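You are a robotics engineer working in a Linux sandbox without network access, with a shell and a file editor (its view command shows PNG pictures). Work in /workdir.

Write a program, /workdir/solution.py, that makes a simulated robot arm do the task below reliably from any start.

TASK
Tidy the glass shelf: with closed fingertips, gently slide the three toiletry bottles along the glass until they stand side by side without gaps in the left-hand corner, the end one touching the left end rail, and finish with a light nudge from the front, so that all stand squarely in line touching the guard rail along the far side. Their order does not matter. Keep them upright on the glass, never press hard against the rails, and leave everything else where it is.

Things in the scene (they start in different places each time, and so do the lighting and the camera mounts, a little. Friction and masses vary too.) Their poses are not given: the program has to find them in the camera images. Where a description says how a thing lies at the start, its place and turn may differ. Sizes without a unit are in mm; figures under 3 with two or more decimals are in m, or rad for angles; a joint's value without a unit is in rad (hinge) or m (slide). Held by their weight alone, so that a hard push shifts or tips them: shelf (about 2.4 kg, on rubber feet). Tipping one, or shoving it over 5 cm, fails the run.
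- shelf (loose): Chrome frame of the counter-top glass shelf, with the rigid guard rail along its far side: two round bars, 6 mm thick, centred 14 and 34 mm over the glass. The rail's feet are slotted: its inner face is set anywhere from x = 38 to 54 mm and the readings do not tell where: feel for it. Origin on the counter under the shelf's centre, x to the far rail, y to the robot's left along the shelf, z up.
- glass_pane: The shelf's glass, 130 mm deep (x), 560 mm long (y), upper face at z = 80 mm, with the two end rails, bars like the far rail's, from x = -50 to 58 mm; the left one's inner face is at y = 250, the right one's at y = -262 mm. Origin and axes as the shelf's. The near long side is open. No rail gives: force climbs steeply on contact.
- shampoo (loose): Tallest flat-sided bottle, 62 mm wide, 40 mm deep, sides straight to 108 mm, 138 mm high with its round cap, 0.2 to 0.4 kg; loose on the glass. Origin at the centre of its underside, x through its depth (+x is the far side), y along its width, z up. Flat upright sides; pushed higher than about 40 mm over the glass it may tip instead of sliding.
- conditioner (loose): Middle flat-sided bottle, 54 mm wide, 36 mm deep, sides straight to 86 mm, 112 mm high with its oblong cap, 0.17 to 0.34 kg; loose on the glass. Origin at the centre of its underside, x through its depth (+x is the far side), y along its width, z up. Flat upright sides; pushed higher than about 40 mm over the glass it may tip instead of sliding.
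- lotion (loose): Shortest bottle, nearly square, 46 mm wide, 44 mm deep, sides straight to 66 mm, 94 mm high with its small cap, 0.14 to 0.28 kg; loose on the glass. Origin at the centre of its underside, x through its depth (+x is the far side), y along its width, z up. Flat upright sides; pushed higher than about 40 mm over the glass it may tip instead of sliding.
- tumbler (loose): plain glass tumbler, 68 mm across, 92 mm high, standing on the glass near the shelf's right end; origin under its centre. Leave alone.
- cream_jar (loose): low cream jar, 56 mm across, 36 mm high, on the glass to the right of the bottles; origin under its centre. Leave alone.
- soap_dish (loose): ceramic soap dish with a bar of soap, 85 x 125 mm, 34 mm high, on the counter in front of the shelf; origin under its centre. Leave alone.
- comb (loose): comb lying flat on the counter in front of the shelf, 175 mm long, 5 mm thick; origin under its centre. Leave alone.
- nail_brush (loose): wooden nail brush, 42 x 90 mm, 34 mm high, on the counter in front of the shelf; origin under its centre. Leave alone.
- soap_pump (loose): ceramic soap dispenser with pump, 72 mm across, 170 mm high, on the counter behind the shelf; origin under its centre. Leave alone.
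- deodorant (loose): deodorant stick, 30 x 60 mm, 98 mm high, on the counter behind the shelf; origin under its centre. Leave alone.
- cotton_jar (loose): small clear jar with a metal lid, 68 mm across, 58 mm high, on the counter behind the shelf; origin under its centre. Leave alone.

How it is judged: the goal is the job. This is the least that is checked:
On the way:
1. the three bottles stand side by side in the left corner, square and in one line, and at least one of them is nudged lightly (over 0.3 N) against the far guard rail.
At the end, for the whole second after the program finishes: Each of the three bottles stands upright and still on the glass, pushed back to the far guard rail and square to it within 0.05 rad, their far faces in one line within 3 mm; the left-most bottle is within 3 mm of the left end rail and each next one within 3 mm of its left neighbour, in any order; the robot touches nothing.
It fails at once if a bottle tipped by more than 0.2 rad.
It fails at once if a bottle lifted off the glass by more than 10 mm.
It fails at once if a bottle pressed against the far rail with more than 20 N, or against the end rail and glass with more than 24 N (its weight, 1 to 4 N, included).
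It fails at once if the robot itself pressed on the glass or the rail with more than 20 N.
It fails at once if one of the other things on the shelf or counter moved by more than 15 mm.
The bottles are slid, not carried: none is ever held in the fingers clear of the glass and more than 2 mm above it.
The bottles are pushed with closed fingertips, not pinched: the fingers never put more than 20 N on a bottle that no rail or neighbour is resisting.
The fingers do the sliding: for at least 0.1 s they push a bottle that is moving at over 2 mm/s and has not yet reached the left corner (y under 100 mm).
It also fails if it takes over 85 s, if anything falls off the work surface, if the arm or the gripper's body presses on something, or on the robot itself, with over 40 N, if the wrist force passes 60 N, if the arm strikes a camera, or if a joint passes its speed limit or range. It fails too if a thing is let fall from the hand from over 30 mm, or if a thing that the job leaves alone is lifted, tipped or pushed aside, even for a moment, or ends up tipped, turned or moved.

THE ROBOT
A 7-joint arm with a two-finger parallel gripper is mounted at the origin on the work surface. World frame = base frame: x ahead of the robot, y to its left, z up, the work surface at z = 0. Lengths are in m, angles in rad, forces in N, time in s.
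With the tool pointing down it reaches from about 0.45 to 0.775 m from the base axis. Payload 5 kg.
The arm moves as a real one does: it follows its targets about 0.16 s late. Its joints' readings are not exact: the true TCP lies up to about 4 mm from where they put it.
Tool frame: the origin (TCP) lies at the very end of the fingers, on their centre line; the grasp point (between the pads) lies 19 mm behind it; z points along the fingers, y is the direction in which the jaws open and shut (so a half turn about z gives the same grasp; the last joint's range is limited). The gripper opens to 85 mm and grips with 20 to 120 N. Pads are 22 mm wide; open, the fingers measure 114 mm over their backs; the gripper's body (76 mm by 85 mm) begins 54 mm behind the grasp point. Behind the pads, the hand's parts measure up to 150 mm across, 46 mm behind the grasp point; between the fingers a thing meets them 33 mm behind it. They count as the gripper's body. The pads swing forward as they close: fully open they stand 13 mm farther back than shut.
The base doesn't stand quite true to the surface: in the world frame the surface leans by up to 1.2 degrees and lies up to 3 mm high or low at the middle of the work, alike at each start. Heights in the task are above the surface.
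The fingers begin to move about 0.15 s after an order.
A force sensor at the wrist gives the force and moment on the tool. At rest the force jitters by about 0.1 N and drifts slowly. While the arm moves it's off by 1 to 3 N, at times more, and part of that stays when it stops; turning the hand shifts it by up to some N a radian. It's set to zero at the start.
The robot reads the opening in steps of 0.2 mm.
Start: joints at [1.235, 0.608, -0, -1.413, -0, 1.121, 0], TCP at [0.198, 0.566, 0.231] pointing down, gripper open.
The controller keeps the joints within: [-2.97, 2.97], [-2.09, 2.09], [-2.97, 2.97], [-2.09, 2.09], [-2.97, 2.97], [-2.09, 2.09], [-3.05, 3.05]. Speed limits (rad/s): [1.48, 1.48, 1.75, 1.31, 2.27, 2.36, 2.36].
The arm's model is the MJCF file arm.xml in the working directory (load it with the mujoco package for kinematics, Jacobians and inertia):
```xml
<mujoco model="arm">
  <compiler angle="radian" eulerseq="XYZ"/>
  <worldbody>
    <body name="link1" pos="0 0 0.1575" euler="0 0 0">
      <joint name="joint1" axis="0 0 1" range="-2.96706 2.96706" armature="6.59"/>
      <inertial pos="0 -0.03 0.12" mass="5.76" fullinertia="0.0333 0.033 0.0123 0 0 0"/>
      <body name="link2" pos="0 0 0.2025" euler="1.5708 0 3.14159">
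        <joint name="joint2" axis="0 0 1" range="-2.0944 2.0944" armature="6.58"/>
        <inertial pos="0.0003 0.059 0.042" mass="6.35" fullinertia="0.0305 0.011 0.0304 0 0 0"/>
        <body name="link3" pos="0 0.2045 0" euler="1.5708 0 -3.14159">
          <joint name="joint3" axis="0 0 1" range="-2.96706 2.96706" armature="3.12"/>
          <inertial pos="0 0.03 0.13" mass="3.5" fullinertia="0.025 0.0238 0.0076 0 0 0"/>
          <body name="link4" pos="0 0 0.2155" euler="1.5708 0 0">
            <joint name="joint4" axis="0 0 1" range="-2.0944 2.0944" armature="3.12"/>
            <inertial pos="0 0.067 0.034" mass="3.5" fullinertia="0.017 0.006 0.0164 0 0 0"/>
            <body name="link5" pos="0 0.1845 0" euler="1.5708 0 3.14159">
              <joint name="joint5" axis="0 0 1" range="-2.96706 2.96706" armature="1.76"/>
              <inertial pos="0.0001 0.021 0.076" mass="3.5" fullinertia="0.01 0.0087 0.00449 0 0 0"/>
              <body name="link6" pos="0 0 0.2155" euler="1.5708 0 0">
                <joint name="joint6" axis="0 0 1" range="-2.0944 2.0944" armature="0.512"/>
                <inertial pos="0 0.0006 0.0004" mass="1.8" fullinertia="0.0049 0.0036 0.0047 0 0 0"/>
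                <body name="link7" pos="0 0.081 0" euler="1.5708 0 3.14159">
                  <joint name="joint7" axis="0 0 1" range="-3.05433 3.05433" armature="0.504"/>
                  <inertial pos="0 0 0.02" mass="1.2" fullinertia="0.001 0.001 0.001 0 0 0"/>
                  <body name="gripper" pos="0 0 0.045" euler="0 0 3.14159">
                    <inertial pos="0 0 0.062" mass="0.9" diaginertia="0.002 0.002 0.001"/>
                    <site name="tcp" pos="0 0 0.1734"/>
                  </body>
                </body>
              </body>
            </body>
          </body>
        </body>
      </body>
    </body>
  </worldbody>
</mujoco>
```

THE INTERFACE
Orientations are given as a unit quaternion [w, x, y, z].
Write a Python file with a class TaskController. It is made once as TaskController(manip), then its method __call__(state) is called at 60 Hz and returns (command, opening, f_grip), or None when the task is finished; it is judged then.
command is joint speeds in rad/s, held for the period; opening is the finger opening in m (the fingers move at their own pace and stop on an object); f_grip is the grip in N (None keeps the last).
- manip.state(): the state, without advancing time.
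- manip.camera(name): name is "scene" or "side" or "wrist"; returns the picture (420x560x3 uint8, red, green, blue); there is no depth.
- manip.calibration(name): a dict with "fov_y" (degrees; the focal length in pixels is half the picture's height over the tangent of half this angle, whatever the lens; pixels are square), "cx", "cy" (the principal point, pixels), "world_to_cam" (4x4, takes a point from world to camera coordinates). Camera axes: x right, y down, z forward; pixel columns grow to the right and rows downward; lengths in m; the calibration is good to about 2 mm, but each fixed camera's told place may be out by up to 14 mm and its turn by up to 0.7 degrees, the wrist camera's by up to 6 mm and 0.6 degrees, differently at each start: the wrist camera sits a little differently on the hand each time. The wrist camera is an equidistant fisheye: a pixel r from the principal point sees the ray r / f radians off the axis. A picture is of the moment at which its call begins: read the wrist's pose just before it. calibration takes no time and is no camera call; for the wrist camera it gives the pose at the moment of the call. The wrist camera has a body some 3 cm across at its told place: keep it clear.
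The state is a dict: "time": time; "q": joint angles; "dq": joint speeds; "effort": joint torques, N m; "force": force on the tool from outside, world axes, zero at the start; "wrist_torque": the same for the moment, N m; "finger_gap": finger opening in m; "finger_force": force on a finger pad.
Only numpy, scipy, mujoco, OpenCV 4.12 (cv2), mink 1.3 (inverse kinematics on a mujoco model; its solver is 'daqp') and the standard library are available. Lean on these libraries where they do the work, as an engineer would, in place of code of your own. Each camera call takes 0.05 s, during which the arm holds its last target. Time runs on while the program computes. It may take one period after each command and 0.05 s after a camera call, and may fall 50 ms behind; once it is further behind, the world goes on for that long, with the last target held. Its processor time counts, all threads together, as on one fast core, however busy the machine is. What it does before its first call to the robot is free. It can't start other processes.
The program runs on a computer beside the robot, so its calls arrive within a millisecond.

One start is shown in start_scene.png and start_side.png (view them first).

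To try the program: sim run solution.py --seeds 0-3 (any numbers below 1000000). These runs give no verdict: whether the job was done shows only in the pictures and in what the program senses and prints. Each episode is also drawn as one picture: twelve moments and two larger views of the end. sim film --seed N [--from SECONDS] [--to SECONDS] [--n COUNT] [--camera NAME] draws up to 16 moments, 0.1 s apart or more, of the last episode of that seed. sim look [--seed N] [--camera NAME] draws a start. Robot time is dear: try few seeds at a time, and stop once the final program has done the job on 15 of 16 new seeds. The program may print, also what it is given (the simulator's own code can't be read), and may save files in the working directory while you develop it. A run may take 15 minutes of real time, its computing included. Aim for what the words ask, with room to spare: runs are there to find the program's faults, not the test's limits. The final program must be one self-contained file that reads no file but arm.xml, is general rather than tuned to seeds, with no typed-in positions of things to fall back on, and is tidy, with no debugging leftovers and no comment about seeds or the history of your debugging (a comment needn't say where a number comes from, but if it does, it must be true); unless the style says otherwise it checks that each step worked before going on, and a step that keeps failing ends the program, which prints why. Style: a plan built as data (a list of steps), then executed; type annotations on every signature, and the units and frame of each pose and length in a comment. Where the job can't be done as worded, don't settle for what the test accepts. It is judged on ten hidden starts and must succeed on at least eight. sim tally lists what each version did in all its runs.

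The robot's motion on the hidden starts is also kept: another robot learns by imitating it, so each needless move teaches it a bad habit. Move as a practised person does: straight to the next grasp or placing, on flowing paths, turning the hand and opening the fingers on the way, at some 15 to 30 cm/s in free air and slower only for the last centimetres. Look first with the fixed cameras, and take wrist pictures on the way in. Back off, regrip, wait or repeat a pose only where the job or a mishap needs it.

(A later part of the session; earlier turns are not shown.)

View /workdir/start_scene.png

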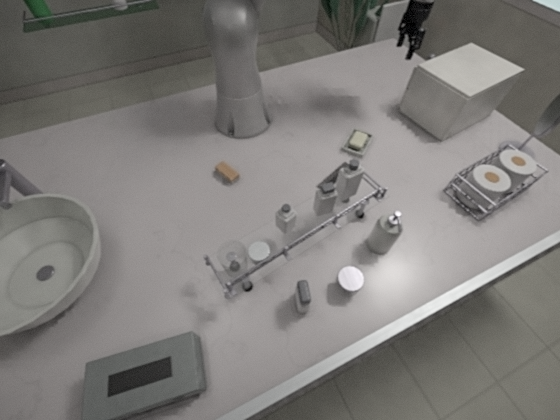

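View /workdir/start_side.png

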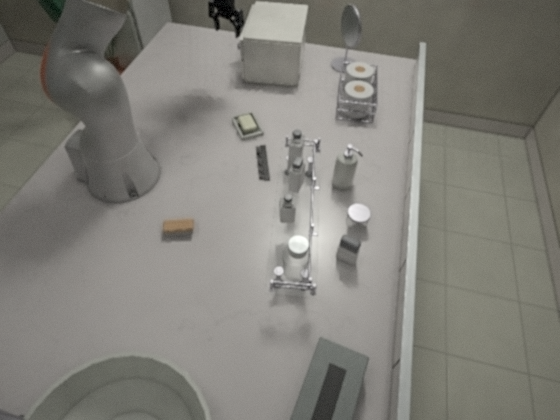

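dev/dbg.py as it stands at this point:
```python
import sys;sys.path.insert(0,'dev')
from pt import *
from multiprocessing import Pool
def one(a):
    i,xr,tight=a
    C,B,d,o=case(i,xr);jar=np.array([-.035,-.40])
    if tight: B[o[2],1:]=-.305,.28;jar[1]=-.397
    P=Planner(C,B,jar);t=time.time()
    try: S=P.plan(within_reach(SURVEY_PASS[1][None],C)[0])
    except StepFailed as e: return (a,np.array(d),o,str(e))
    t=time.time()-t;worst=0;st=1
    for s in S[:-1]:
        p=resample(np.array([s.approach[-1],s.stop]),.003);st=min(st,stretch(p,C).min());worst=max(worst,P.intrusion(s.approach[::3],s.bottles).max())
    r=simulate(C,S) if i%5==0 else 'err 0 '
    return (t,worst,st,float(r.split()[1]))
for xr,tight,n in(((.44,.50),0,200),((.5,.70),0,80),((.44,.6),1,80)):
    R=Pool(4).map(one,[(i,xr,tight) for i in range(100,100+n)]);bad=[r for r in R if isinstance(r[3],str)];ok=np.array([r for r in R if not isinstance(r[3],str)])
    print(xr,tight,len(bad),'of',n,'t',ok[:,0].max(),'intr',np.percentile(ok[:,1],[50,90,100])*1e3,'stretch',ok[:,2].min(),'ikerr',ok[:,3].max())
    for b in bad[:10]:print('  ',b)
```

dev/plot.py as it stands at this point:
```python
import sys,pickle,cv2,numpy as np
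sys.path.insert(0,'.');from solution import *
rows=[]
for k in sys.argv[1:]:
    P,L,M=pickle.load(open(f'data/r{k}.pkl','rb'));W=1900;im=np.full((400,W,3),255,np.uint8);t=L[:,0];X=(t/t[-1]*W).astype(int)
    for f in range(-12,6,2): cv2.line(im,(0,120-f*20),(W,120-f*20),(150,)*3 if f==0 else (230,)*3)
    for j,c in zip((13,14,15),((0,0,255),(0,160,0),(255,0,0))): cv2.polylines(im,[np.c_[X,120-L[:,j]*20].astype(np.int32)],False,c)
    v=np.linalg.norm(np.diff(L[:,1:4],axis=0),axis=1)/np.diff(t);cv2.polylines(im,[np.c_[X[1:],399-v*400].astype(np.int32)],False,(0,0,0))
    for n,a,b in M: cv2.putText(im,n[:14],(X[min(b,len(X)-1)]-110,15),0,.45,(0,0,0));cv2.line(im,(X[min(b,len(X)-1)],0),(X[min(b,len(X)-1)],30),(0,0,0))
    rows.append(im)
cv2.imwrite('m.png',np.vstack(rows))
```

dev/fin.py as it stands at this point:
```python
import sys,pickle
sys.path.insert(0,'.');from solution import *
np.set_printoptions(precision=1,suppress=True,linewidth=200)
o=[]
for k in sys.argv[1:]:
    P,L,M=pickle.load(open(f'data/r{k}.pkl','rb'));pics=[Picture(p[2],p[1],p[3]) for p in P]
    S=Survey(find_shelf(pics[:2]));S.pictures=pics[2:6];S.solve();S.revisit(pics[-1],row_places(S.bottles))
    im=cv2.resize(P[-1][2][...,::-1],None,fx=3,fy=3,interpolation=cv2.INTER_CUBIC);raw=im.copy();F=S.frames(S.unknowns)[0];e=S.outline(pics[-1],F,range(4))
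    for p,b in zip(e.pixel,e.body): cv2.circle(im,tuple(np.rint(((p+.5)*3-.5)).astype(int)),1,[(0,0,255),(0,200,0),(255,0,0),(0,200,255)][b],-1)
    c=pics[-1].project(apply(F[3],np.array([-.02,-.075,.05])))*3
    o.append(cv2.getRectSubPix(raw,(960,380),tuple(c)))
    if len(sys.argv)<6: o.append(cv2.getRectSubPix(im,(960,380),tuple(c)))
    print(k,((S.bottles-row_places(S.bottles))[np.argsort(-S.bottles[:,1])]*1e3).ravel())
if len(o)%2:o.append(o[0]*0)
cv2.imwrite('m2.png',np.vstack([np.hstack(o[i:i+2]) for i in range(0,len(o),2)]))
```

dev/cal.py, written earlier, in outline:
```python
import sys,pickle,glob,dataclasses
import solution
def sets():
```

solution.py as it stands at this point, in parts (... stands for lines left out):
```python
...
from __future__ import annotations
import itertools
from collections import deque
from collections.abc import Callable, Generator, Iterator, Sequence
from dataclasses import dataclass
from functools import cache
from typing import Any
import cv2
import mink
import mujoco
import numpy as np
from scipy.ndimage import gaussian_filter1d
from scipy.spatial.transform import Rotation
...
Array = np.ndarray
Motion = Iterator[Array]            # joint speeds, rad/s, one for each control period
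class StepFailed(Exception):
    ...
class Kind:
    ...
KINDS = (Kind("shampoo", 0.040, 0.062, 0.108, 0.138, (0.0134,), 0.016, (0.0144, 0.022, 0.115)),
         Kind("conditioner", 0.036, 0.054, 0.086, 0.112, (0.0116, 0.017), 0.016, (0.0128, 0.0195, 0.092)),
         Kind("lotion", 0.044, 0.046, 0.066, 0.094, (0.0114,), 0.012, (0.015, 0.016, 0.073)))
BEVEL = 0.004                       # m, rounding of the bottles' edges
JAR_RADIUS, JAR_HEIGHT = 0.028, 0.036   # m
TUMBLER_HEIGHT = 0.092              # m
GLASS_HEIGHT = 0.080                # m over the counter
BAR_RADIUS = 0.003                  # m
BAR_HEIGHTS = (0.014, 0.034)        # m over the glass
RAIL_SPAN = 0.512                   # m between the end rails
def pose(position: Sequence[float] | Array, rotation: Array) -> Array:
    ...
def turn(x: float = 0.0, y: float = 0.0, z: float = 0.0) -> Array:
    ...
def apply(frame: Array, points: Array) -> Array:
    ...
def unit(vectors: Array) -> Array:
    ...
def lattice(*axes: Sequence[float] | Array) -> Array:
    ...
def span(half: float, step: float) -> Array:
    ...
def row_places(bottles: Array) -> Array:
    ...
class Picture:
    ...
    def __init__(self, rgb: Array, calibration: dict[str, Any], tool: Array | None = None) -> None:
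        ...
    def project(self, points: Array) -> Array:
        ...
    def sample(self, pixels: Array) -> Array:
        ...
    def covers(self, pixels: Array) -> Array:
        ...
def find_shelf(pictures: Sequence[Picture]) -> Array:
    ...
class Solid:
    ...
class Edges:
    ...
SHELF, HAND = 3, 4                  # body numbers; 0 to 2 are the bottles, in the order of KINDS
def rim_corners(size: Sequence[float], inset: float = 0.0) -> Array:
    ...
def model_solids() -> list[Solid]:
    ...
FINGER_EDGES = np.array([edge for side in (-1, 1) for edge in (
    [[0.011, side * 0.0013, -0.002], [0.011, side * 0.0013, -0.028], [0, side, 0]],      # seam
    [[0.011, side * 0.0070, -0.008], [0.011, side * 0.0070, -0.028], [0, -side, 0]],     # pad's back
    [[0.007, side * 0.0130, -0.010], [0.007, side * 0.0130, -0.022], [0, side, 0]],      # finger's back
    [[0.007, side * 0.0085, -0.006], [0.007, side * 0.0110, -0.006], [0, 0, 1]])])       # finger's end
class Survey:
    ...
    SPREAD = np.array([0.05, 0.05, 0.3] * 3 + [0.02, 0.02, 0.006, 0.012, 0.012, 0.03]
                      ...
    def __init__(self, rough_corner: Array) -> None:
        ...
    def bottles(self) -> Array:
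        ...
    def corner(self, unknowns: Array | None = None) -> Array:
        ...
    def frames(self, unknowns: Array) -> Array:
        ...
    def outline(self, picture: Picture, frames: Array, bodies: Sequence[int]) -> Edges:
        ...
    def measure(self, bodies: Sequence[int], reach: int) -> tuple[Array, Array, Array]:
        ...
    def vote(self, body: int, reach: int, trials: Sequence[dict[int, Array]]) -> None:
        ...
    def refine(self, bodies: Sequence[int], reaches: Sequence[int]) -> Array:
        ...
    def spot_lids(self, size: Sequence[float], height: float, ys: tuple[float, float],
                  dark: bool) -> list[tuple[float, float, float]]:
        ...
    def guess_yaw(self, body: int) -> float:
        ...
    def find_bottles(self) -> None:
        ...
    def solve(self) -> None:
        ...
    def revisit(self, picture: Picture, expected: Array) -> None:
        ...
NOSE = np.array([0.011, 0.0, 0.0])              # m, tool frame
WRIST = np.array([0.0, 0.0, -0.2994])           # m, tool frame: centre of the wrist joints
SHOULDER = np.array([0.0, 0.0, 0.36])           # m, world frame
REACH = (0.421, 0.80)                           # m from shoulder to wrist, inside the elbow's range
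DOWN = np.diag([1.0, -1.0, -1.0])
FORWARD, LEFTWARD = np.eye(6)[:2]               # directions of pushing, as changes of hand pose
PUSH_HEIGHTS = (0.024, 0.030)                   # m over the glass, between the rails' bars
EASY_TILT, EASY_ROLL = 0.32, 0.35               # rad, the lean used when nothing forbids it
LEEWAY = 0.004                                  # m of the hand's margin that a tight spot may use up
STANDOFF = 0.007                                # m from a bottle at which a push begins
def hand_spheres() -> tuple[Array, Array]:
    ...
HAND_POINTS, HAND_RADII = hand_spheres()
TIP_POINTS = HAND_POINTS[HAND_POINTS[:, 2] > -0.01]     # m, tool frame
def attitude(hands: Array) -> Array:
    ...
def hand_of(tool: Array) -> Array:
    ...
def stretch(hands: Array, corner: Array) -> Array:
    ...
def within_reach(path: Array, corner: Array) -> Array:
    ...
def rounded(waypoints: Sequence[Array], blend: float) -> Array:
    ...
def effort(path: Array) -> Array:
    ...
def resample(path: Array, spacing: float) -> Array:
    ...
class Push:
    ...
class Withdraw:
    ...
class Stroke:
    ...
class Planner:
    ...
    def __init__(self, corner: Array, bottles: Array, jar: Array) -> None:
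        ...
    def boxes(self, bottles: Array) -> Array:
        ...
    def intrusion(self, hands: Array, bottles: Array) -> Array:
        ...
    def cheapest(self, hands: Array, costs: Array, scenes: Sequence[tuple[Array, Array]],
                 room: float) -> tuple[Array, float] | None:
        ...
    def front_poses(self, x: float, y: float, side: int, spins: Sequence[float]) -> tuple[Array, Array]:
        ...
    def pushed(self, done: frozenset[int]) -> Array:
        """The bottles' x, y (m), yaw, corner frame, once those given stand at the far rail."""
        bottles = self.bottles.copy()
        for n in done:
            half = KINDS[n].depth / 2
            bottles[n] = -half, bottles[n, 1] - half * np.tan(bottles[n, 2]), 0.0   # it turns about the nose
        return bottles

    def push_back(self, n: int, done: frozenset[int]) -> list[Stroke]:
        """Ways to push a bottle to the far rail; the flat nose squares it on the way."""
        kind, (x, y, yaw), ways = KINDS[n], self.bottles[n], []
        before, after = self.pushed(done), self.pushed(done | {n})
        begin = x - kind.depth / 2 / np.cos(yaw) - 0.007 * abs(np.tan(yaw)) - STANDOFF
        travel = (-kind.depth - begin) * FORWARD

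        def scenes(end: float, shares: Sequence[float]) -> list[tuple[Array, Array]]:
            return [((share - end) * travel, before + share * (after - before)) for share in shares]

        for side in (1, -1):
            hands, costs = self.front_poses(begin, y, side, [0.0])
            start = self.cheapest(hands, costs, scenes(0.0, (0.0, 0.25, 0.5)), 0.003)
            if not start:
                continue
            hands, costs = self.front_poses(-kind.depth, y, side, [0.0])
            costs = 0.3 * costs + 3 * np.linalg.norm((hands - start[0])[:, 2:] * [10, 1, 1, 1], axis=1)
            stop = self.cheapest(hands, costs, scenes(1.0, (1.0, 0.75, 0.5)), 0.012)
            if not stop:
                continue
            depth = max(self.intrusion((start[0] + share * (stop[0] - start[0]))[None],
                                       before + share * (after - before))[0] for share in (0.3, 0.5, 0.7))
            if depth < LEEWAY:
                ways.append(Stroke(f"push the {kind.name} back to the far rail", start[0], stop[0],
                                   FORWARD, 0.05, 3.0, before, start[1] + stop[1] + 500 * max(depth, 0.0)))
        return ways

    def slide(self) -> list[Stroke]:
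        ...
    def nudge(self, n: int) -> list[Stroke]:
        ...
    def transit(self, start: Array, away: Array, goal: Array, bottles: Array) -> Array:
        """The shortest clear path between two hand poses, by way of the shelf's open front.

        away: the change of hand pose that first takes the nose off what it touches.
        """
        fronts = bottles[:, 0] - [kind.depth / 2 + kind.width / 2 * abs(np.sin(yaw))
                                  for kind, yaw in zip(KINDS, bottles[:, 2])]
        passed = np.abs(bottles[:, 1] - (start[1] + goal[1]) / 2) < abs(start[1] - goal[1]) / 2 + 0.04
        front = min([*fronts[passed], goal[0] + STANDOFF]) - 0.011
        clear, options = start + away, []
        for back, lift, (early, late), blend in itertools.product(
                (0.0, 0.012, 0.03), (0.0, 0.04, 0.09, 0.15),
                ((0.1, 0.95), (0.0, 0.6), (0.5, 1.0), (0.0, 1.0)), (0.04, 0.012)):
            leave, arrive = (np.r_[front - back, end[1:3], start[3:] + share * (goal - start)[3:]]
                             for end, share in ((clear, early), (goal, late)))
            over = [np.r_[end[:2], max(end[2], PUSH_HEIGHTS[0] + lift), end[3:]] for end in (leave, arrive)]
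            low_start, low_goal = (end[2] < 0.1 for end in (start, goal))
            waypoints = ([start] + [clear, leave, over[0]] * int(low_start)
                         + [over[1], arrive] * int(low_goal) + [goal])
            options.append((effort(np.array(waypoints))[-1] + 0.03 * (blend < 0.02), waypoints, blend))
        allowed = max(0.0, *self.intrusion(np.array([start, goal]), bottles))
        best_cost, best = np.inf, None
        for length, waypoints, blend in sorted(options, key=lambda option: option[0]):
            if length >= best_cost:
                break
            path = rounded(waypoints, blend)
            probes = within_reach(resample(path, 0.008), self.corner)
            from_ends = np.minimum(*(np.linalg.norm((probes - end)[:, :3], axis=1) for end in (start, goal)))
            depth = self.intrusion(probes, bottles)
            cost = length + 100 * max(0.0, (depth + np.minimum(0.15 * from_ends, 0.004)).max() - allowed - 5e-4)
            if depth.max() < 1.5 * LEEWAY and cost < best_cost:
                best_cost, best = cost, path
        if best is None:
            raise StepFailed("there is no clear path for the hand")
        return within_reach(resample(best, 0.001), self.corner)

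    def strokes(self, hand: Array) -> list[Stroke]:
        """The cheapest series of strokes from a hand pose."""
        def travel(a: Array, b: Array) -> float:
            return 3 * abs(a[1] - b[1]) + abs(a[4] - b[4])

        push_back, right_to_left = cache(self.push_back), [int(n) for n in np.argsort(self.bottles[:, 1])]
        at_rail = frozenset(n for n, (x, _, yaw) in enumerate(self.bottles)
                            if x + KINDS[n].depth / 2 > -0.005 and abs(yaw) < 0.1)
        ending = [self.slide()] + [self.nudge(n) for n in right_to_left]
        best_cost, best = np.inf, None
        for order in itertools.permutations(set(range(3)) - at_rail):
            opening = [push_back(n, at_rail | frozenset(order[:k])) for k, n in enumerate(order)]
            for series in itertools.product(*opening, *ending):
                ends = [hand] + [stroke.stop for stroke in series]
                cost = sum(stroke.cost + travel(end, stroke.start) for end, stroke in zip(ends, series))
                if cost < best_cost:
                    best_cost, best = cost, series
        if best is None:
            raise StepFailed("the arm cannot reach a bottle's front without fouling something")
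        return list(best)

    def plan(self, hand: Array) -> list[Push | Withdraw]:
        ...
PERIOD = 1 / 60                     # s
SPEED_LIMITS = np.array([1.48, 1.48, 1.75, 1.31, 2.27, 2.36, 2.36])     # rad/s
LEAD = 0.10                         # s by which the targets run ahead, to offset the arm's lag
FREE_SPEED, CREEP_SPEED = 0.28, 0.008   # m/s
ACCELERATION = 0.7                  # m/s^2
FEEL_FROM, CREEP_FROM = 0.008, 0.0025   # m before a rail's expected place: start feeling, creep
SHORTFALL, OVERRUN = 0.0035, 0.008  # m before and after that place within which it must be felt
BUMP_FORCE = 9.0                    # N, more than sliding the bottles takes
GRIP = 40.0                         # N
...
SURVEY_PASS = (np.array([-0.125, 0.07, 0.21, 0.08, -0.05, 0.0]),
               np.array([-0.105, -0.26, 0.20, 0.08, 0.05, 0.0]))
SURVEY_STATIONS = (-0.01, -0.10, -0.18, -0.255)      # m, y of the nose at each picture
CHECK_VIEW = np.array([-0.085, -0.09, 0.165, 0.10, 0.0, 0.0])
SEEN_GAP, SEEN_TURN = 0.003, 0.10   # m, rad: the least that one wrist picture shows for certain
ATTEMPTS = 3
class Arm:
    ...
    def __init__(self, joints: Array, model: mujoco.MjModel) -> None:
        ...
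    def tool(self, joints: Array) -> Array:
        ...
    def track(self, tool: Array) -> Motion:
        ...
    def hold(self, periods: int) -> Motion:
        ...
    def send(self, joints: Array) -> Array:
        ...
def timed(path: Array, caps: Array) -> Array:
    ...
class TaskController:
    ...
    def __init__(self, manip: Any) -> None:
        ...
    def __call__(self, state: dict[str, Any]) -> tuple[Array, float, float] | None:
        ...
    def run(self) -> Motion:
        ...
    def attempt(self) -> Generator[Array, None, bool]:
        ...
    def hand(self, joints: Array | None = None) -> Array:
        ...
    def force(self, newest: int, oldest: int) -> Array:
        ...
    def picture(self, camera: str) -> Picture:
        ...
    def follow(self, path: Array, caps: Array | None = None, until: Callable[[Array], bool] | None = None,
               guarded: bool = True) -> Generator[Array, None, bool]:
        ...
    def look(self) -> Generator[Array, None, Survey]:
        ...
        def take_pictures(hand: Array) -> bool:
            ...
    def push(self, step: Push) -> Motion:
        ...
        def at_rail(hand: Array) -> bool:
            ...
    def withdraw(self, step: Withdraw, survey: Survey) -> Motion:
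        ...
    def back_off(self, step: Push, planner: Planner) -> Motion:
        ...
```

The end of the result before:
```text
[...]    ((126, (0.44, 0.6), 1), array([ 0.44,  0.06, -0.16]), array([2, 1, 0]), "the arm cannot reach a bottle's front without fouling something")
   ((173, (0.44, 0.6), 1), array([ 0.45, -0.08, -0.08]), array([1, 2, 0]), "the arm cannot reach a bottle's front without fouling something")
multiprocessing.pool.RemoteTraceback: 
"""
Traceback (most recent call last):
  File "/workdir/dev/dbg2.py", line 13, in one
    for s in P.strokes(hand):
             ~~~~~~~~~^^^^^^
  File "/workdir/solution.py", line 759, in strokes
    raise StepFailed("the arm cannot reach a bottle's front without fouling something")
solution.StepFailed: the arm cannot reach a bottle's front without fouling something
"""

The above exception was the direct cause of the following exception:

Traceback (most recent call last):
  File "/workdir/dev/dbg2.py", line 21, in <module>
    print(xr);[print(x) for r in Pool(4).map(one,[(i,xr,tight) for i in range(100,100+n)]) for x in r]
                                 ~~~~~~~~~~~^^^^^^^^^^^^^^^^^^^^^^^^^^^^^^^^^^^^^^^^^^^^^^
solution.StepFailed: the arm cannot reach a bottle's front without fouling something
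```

```bash
cd /workdir; export OMP_NUM_THREADS=1; python - <<'E'
s=open('solution.py').read()
def rep(a,b,new):
    global s
    i=s.index(a);j=s.index(b,i) if b else len(s);s=s[:i]+new+s[j:]
def sub(a,b):
    global s
    assert a in s,a
    s=s.replace(a,b)
sub("def push_back(self, n: int, done: frozenset[int])","def push_back(self, n: int, done: frozenset[int], spins: tuple[float, ...])")
sub("y, side, [0.0])","y, side, spins)")
rep("        best_cost, best = np.inf, None\n        for order in","    def plan(",'''        # Spinning the hand clears the camera of a tall neighbour, but the nose no longer lies flat.
        for spins in ((0.0,), (-0.25, 0.0, 0.25)):
            options = []
            for order in itertools.permutations(set(range(3)) - at_rail):
                opening = [push_back(n, at_rail | frozenset(order[:k]), spins) for k, n in enumerate(order)]
                options.extend(itertools.product(*opening, *ending))
            if options:
                return min(options, key=cost)
        raise StepFailed("the arm cannot reach a bottle's front without fouling something")

''')
rep("    def strokes(self","        push_back, right_to_left",'''    def strokes(self, hand: Array) -> Sequence[Stroke]:
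        """The cheapest series of strokes from a hand pose."""
        def cost(series: Sequence[Stroke]) -> float:
            ends = [hand] + [stroke.stop for stroke in series]
            return sum(stroke.cost + 3 * abs(end[1] - stroke.start[1]) + abs(end[4] - stroke.start[4])
                       for end, stroke in zip(ends, series))

''')
open('solution.py','w').write(s)
E
python dev/dbg.py; cat solution.py dev/wrap.py > dev/run.py; sim run dev/run.py --seeds 53-53;  sim run dev/run.py --seeds 16-20
```

```text
(0.44, 0.5) 0 1 of 200 t 0.5223522186279297 intr [0.   0.36 3.99] stretch 0.4231893965383163 ikerr 0.2
   ((171, (0.44, 0.5), 0), array([0.45, 0.  , 0.02]), array([1, 0, 2]), "the arm cannot reach a bottle's front without fouling something")
(0.5, 0.7) 0 0 of 80 t 0.2579362392425537 intr [0.   0.   1.03] stretch 0.42374228547649145 ikerr 0.1
(0.44, 0.6) 1 1 of 80 t 0.3646354675292969 intr [0.   0.04 1.4 ] stretch 0.42339848157626436 ikerr 0.1
   ((126, (0.44, 0.6), 1), array([ 0.44,  0.06, -0.16]), array([2, 1, 0]), "the arm cannot reach a bottle's front without fouling something")
seed 53: ran (24.39 s, 0.42 s of it while the program computed)
  peaks (forces smoothed over 0.04 s; joint_speed as a share of its limit): {'wrist_N': 7.73, 'joint_speed': 0.73}
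  printed:
    corner [528.1 306.1  80.4] yaw -0.03 lean [-3.3 -1. ] bottles [ -60.8 -287.2  118.3  -71.2 -176.8 -104.7  -72.2  -80.5  145.6] jar [ -28.5 -399. ]
    push-l 0.4 (17/-8); push-c -0.3 (15/-24); push-s -0.2 (9/-36); slide-r -1.1 (0/17); nudge-s 0.3 (14/4); nudge-c 0.2 (16/12); nudge-l 0.1 (17/16); final err [-1.4  0.1  6.5 -1.3  0.6  6.2 -1.6  0.1  9.2]
    Done: the bottles stand in a row in the corner.
    log 13379
seed 53 drawn, picture: /workdir/pics/film_34_53.png
1 run
seed 16: ran (24.48 s, 0.62 s of it while the program computed)
  peaks (forces smoothed over 0.04 s; joint_speed as a share of its limit): {'wrist_N': 9.95, 'joint_speed': 0.61}
  printed:
    corner [540.   72.5  79.9] yaw -0.06 lean [-5.5 12.2] bottles [ -61.6 -261.1 -229.2  -59.1 -178.3 -181.4  -73.7  -82.8   76. ] jar [ -36. -402.]
    push-s 1.4 (17/20); push-c -0.5 (13/28); push-l -0.7 (10/52); slide-r 0.1 (0/17); nudge-s 0.7 (15/28); nudge-c -0.4 (18/48); nudge-l -0.2 (9/28); final err [-1.6 -0.4 31.2 -1.5 -1.2 20.3 -1.4 -0.9 -4.9]
    Done: the bottles stand in a row in the corner.
    log 82163
seed 17: ran (23.39 s, 0.47 s of it while the program computed)
  peaks (forces smoothed over 0.04 s; joint_speed as a share of its limit): {'wrist_N': 6.94, 'joint_speed': 0.62}
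  printed:
    corner [563.5   2.1  81.3] yaw -0.05 lean [0.4 2.3] bottles [ -72.1 -176.5  146.4  -49.7 -263.2 -185.5  -64.3  -91.    28.6] jar [ -37.5 -408. ]
    push-c -1.0 (18/20); push-s 0.2 (18/20); push-l 0.1 (16/28); slide-r -0.0 (0/17); nudge-c 0.1 (18/20); nudge-s 0.1 (18/20); nudge-l 0.1 (17/24); final err [ -1.   -1.1  10.9  -1.9  -1.4 -10.6  -0.8  -1.7  70. ]
    Done: the bottles stand in a row in the corner.
    log 90525
seed 18: ran (25.89 s, 0.44 s of it while the program computed)
  peaks (forces smoothed over 0.04 s; joint_speed as a share of its limit): {'wrist_N': 8.25, 'joint_speed': 0.71}
  printed:
    corner [546.5 110.8  81.4] yaw -0.14 lean [-3.5  3.2] bottles [ -51.6 -285.4  -11.3  -63.3  -82.3  242.2  -80.  -174.8  137.3] jar [ -39.  -400.5]
    push-c 0.7 (11/-24); push-l -0.2 (10/-48); push-s -1.1 (15/28); slide-r 0.9 (0/17); nudge-s 1.2 (11/-16); nudge-l 0.1 (13/-8); nudge-c 0.2 (15/0); final err [-0.7 -0.3  4.3 -0.8 -0.6  0.7 -1.8 -0.9 22. ]
    Done: the bottles stand in a row in the corner.
    log 18304
seed 19: ran (23.13 s, 0.42 s of it while the program computed)
  peaks (forces smoothed over 0.04 s; joint_speed as a share of its limit): {'wrist_N': 8.89, 'joint_speed': 0.62}
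  printed:
    corner [558.4 191.3  81. ] yaw 0.15 lean [-7.9  8.6] bottles [ -77.1  -85.7 -159.8  -62.8 -262.8  -53.   -61.7 -169.6 -107.9] jar [ -46.5 -403.5]
    push-c -0.8 (18/20); push-l -0.2 (17/24); push-s -0.4 (11/32); slide-r 0.4 (0/17); nudge-c 0.5 (18/20); nudge-l -0.1 (18/20); nudge-s -0.1 (18/20); final err [ -2.3  -0.8 -31.1  -0.5  -0.6  34.4  -1.   -1.6   4. ]
    Done: the bottles stand in a row in the corner.
    log 11318
seed 20: ran (26.0 s, 0.38 s of it while the program computed)
  peaks (forces smoothed over 0.04 s; joint_speed as a share of its limit): {'wrist_N': 8.85, 'joint_speed': 0.71}
  printed:
    corner [523.3 161.2  79.9] yaw 0.01 lean [-0.2  6.4] bottles [ -70.9 -175.6  108.4  -59.4 -291.4  -91.3  -56.1  -67.6  182.6] jar [ -40.5 -402. ]
    push-c 0.4 (16/24); push-s -0.2 (10/44); push-l 0.8 (11/-24); slide-r -1.4 (0/17); nudge-c -0.7 (13/36); nudge-s 0.8 (13/-12); nudge-l -0.1 (13/-4); final err [-0.7 -1.3 32.5 -1.4 -2.   5.3 -0.8  0.3 11.6]
    Done: the bottles stand in a row in the corner.
    log 96414
seed 16 drawn, picture: /workdir/pics/film_39_16.png
seed 17 drawn, picture: /workdir/pics/film_39_17.png
seed 18 drawn, picture: /workdir/pics/film_39_18.png
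seed 19 drawn, picture: /workdir/pics/film_39_19.png
seed 20 drawn, picture: /workdir/pics/film_39_20.png
5 run
```

```bash
cd /workdir; export OMP_NUM_THREADS=1; python dev/plot.py 82163 90525 18304 96414; python dev/fin.py 82163 90525 18304 11318 96414 13379 15740 89386 46688 59
```

View /workdir/m2.png

View /workdir/m.png

```text
82163 [-1.6 -0.4 31.2 -1.5 -1.2 20.3 -1.4 -0.9 -4.9]
90525 [ -1.   -1.1  10.9  -1.9  -1.4 -10.6  -0.8  -1.7  70. ]
18304 [-0.7 -0.3  4.3 -0.8 -0.6  0.7 -1.8 -0.9 22. ]
11318 [ -2.3  -0.8 -31.1  -0.5  -0.6  34.4  -1.   -1.6   4. ]
96414 [-0.7 -1.3 32.5 -1.4 -2.   5.3 -0.8  0.3 11.6]
13379 [-1.4  0.1  6.5 -1.3  0.6  6.2 -1.6  0.1  9.2]
15740 [ -0.9  -1.  -48.5  -1.2  -1.1  28.   -0.8  -1.7  14.7]
89386 [  -0.8   -1.  -170.5   -0.4   -0.6   56.5   -1.    -0.9   23.2]
46688 [ -0.3   0.9 -11.6  -1.    0.6  35.2  -0.5   0.3 -39.1]
59 [ -1.1  -0.3 -85.7  -0.1  -0.5  18.7  -0.8  -0.7   0.6]
```

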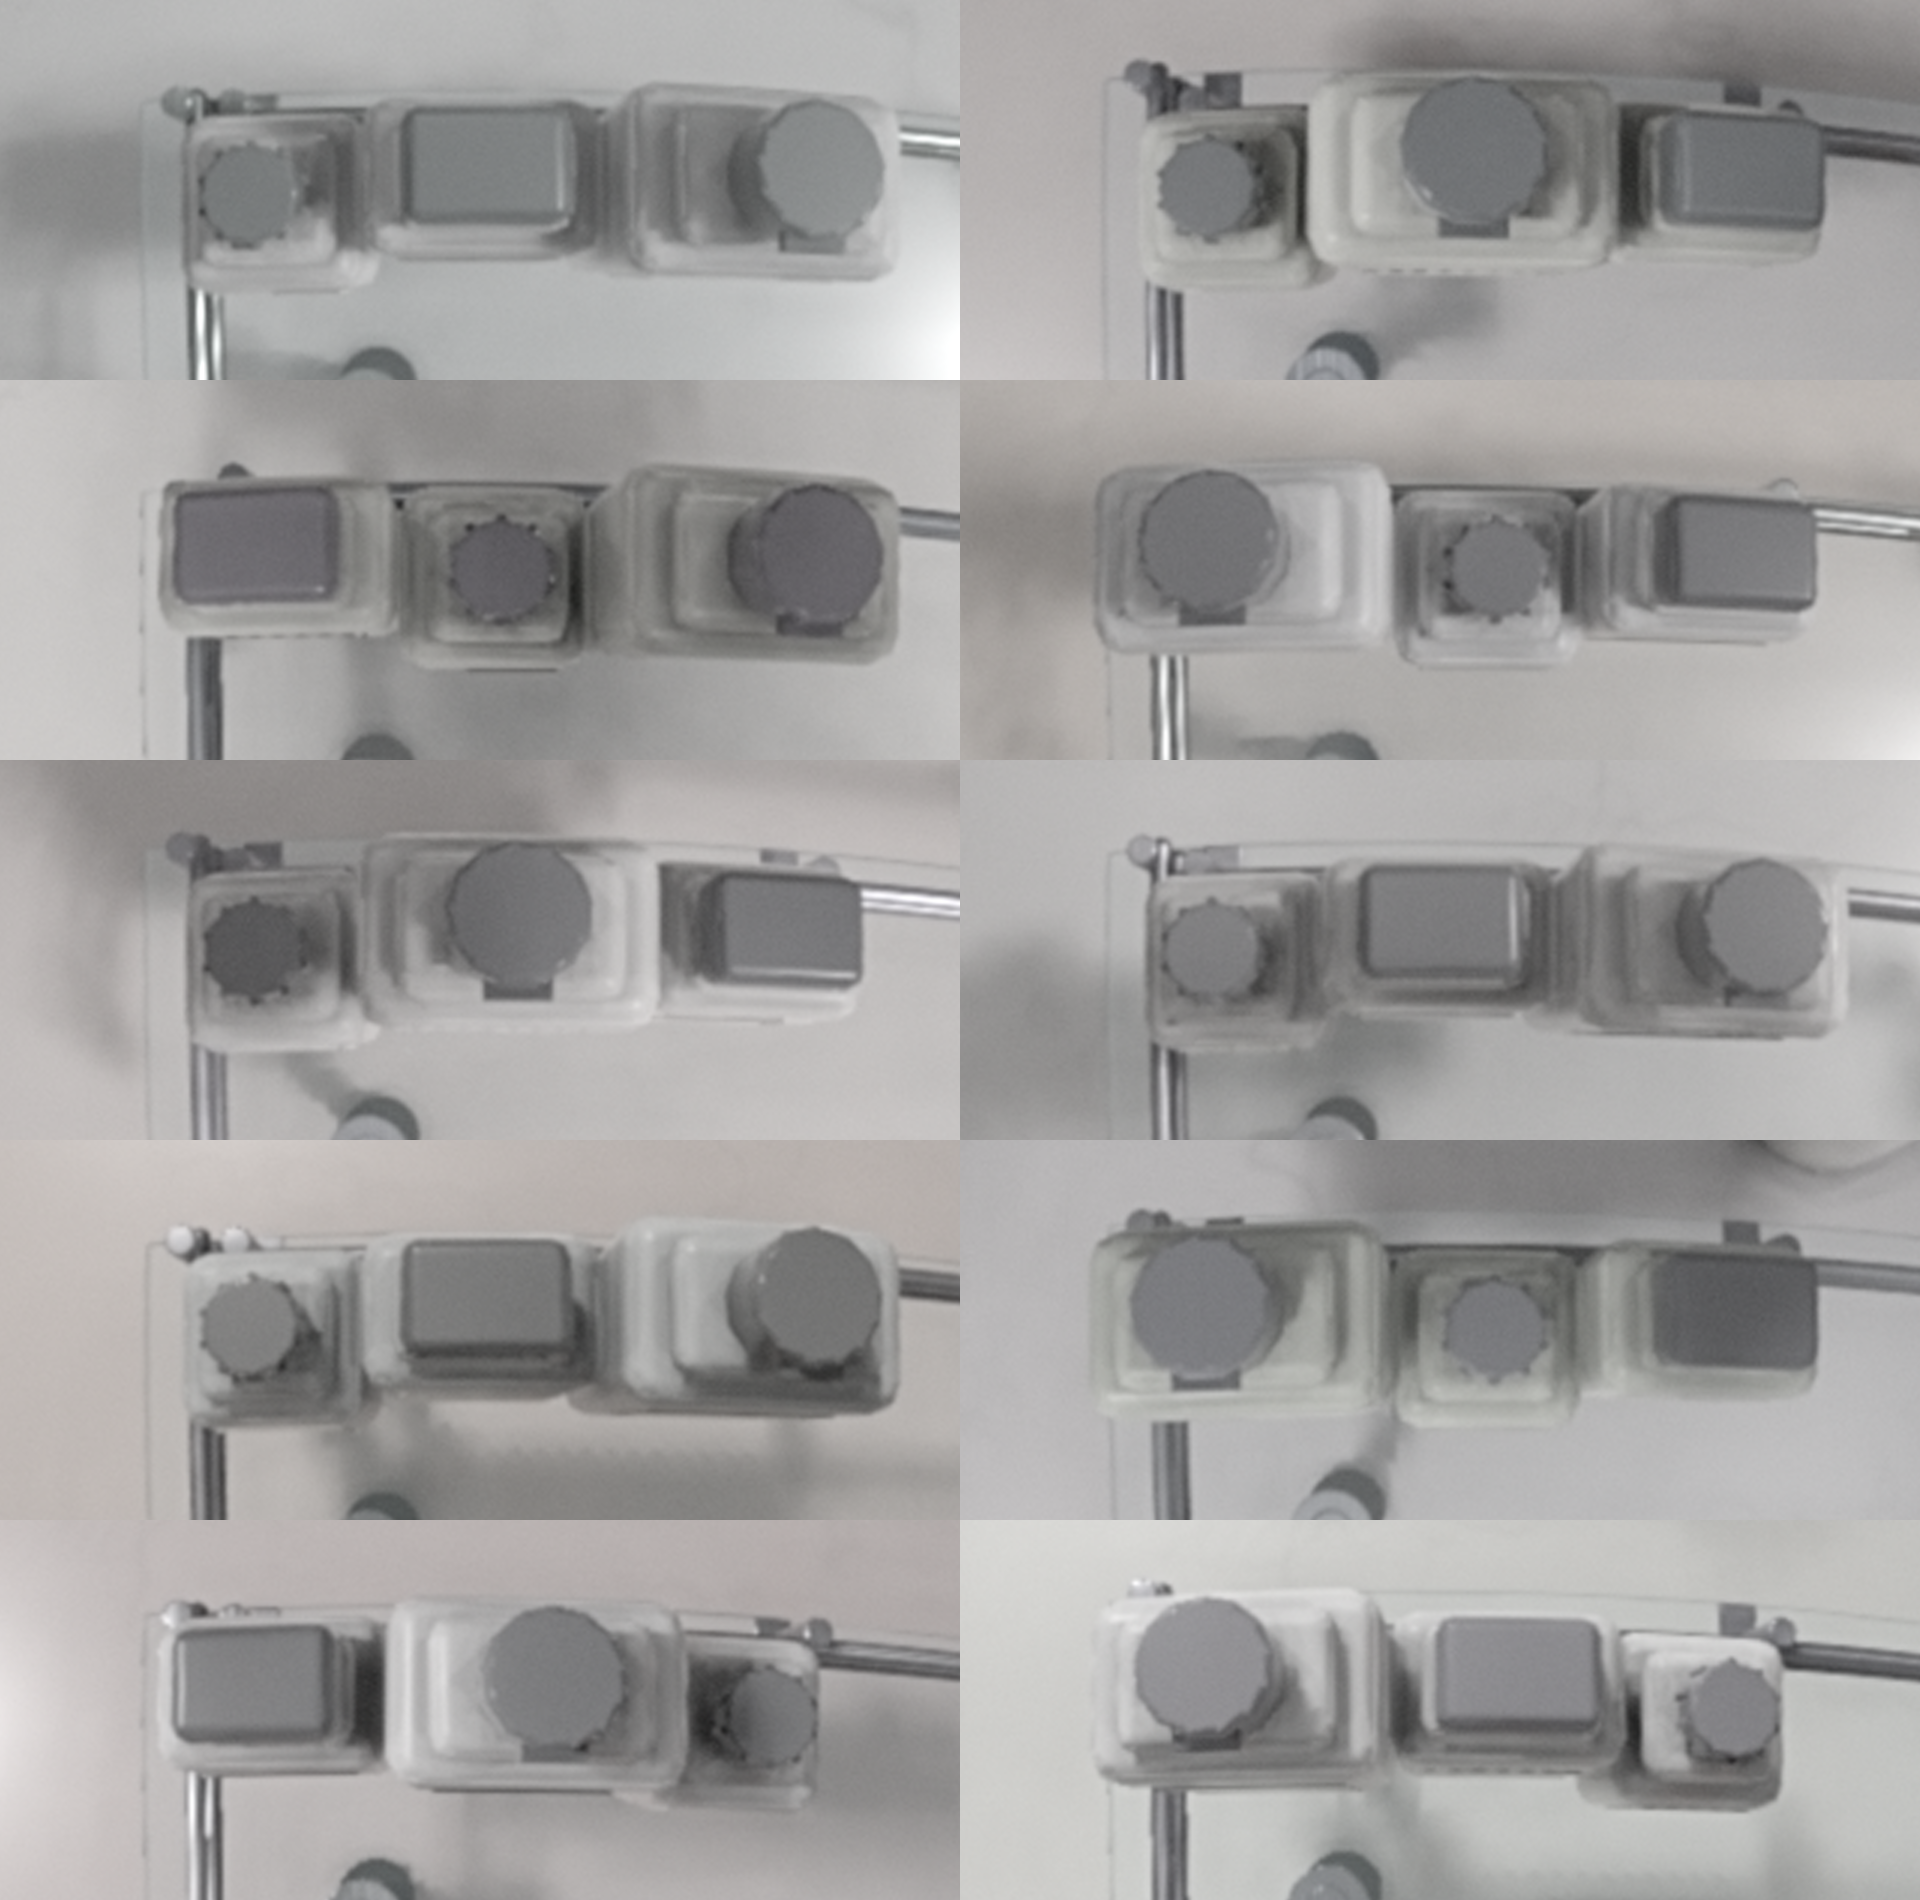

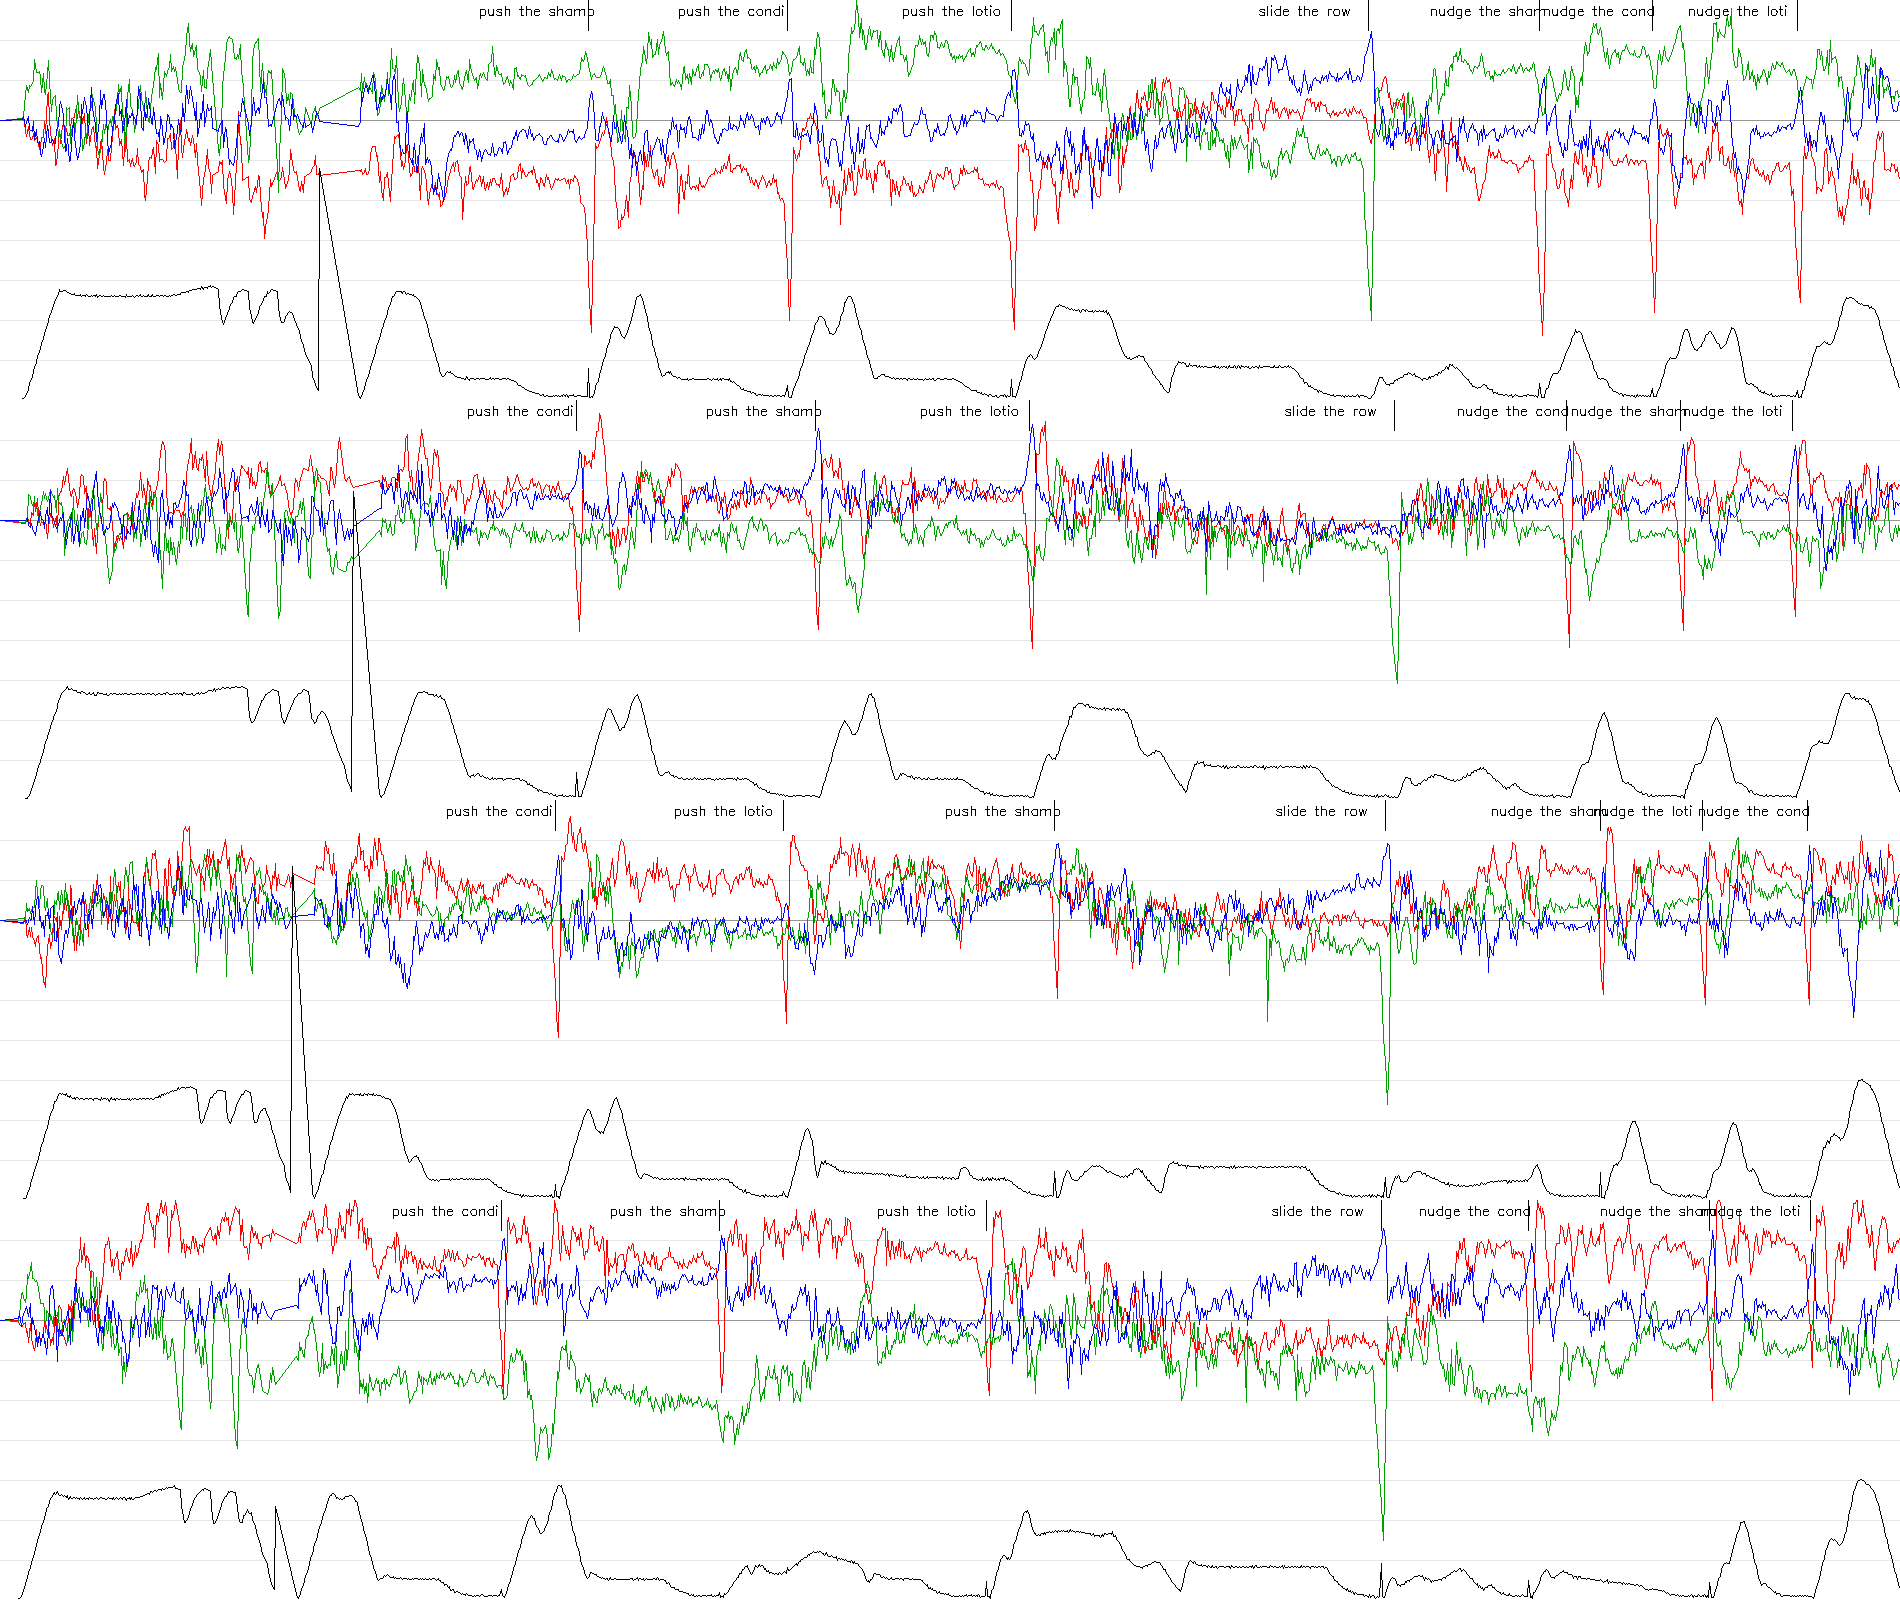

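```bash
cd /workdir; export OMP_NUM_THREADS=1; cat > dev/dbg3.py <<'E'
import sys;sys.path.insert(0,'dev')
from cal import *
for f in sorted(glob.glob('data/r*')):
    P,L,M=pickle.load(open(f,'rb'));pics=[Picture(p[2],p[1],p[3]) for p in P]
    S=Survey(find_shelf(pics[:2]));S.pictures=pics[2:6];S.solve();m0=S.refine(range(5),[3]);j=S.spot_lids([JAR_RADIUS - 0.001], JAR_HEIGHT, (-RAIL_SPAN + 0.08, S.bottles[:, 1].min() - 0.07), False)
    R=row_places(S.bottles);S.revisit(pics[-1],R);g=np.array([S.guess_yaw(b) for b in range(3)])
    print(f,'fit',S.bottles[:,2]*1e3,'edges',g*1e3,'xy',((S.bottles-R)[:,:2]*1e3).ravel(),'match',S.refine(range(3),[3])*100,'survey',m0*100,'jar',[round(100*x[0]) for x in j[:2]])
E
python dev/dbg3.py
```

```text
data/r11318.pkl fit [-30.3   4.2  37.2] edges [-37.7 -12.2 -17.4] xy [-2.4 -0.7 -1.1 -1.5 -0.6 -0.5] match [81.8 61.2 78. ] survey [63.  69.9 63.4 76.6 91.9] jar [57, 18]
data/r13379.pkl fit [9.3 6.9 6.4] edges [ 76.3 -14.5 -45.1] xy [-1.6  0.1 -1.3  0.7 -1.4  0.1] match [78.9 70.2 84. ] survey [62.  71.5 74.3 82.5 85. ] jar [55, 19]
data/r15740.pkl fit [ 12.5  26.7 -38.1] edges [50.3 18.4 19.3] xy [-0.6 -1.7 -0.9 -1.1 -0.7 -0.9] match [62.  65.5 74.5] survey [65.  70.2 70.6 75.2 88.8] jar [44, 19]
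data/r18304.pkl fit [21.5  2.5  1.2] edges [28.1 13.2  8.1] xy [-1.8 -0.8 -0.8 -0.2 -0.9 -0.2] match [72.5 75.  71.7] survey [63.1 62.8 70.6 87.5 90.6] jar [34, 19]
data/r19163.pkl fit [ 6.5  3.7 23.7] edges [-12.4  -0.3  12.2] xy [-0.9 -0.9 -0.9 -0.4 -0.3 -0.6] match [59.7 73.1 72.9] survey [62.4 80.9 77.  84.7 91.9] jar [33, 16]
data/r19709.pkl fit [ 11.7 -13.8   1.6] edges [ -3.3   8.9 -23.8] xy [-1.4 -1.2 -0.7  0.5 -0.5 -1.1] match [78.9 67.9 66.1] survey [64.6 71.9 78.1 87.7 93.1] jar [26, 25]
data/r46688.pkl fit [ 35.9 -11.5 -39. ] edges [-11.2  -2.2   0.8] xy [-1.   0.5 -0.3  0.9 -0.5  0.3] match [75.3 69.2 76.2] survey [67.9 73.  71.3 76.2 88.8] jar [33, 15]
data/r59.pkl fit [-81.2  20.1   0.6] edges [13.4  6.4 28.6] xy [-1.1 -0.5 -0.1 -0.6 -0.8 -0.7] match [59.  79.3 91.7] survey [57.8 71.3 84.8 76.6 87.5] jar [39, 15]
data/r82163.pkl fit [-5.8 20.7 33.6] edges [20.5  3.4 44.8] xy [-1.4 -0.9 -1.5 -1.1 -1.6 -0.4] match [73.4 62.7 78. ] survey [74.6 71.7 79.2 79.3 95.6] jar [53, 17]
data/r89386.pkl fit [-91.7  22.2  57.1] edges [ 33.3  14.1 -18.4] xy [-1.1 -0.7 -1.  -0.9 -0.3 -0.6] match [57.  71.4 65. ] survey [59.8 76.4 80.7 90.3 91.9] jar [37, 15]
data/r90525.pkl fit [-10.7  69.8  10.9] edges [21.2 -3.9 75.6] xy [-1.9 -1.4 -0.8 -1.7 -1.  -1.1] match [62.6 61.7 58. ] survey [64.6 69.7 75.2 88.6 83.1] jar [34, 17]
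data/r96414.pkl fit [ 5.3 11.6 32.7] edges [ 4.9  1.1 70. ] xy [-1.4 -2.  -0.8  0.2 -0.7 -1.3] match [57.3 47.8 80. ] survey [69.2 70.1 78.7 90.8 85. ] jar [38, 13]
```

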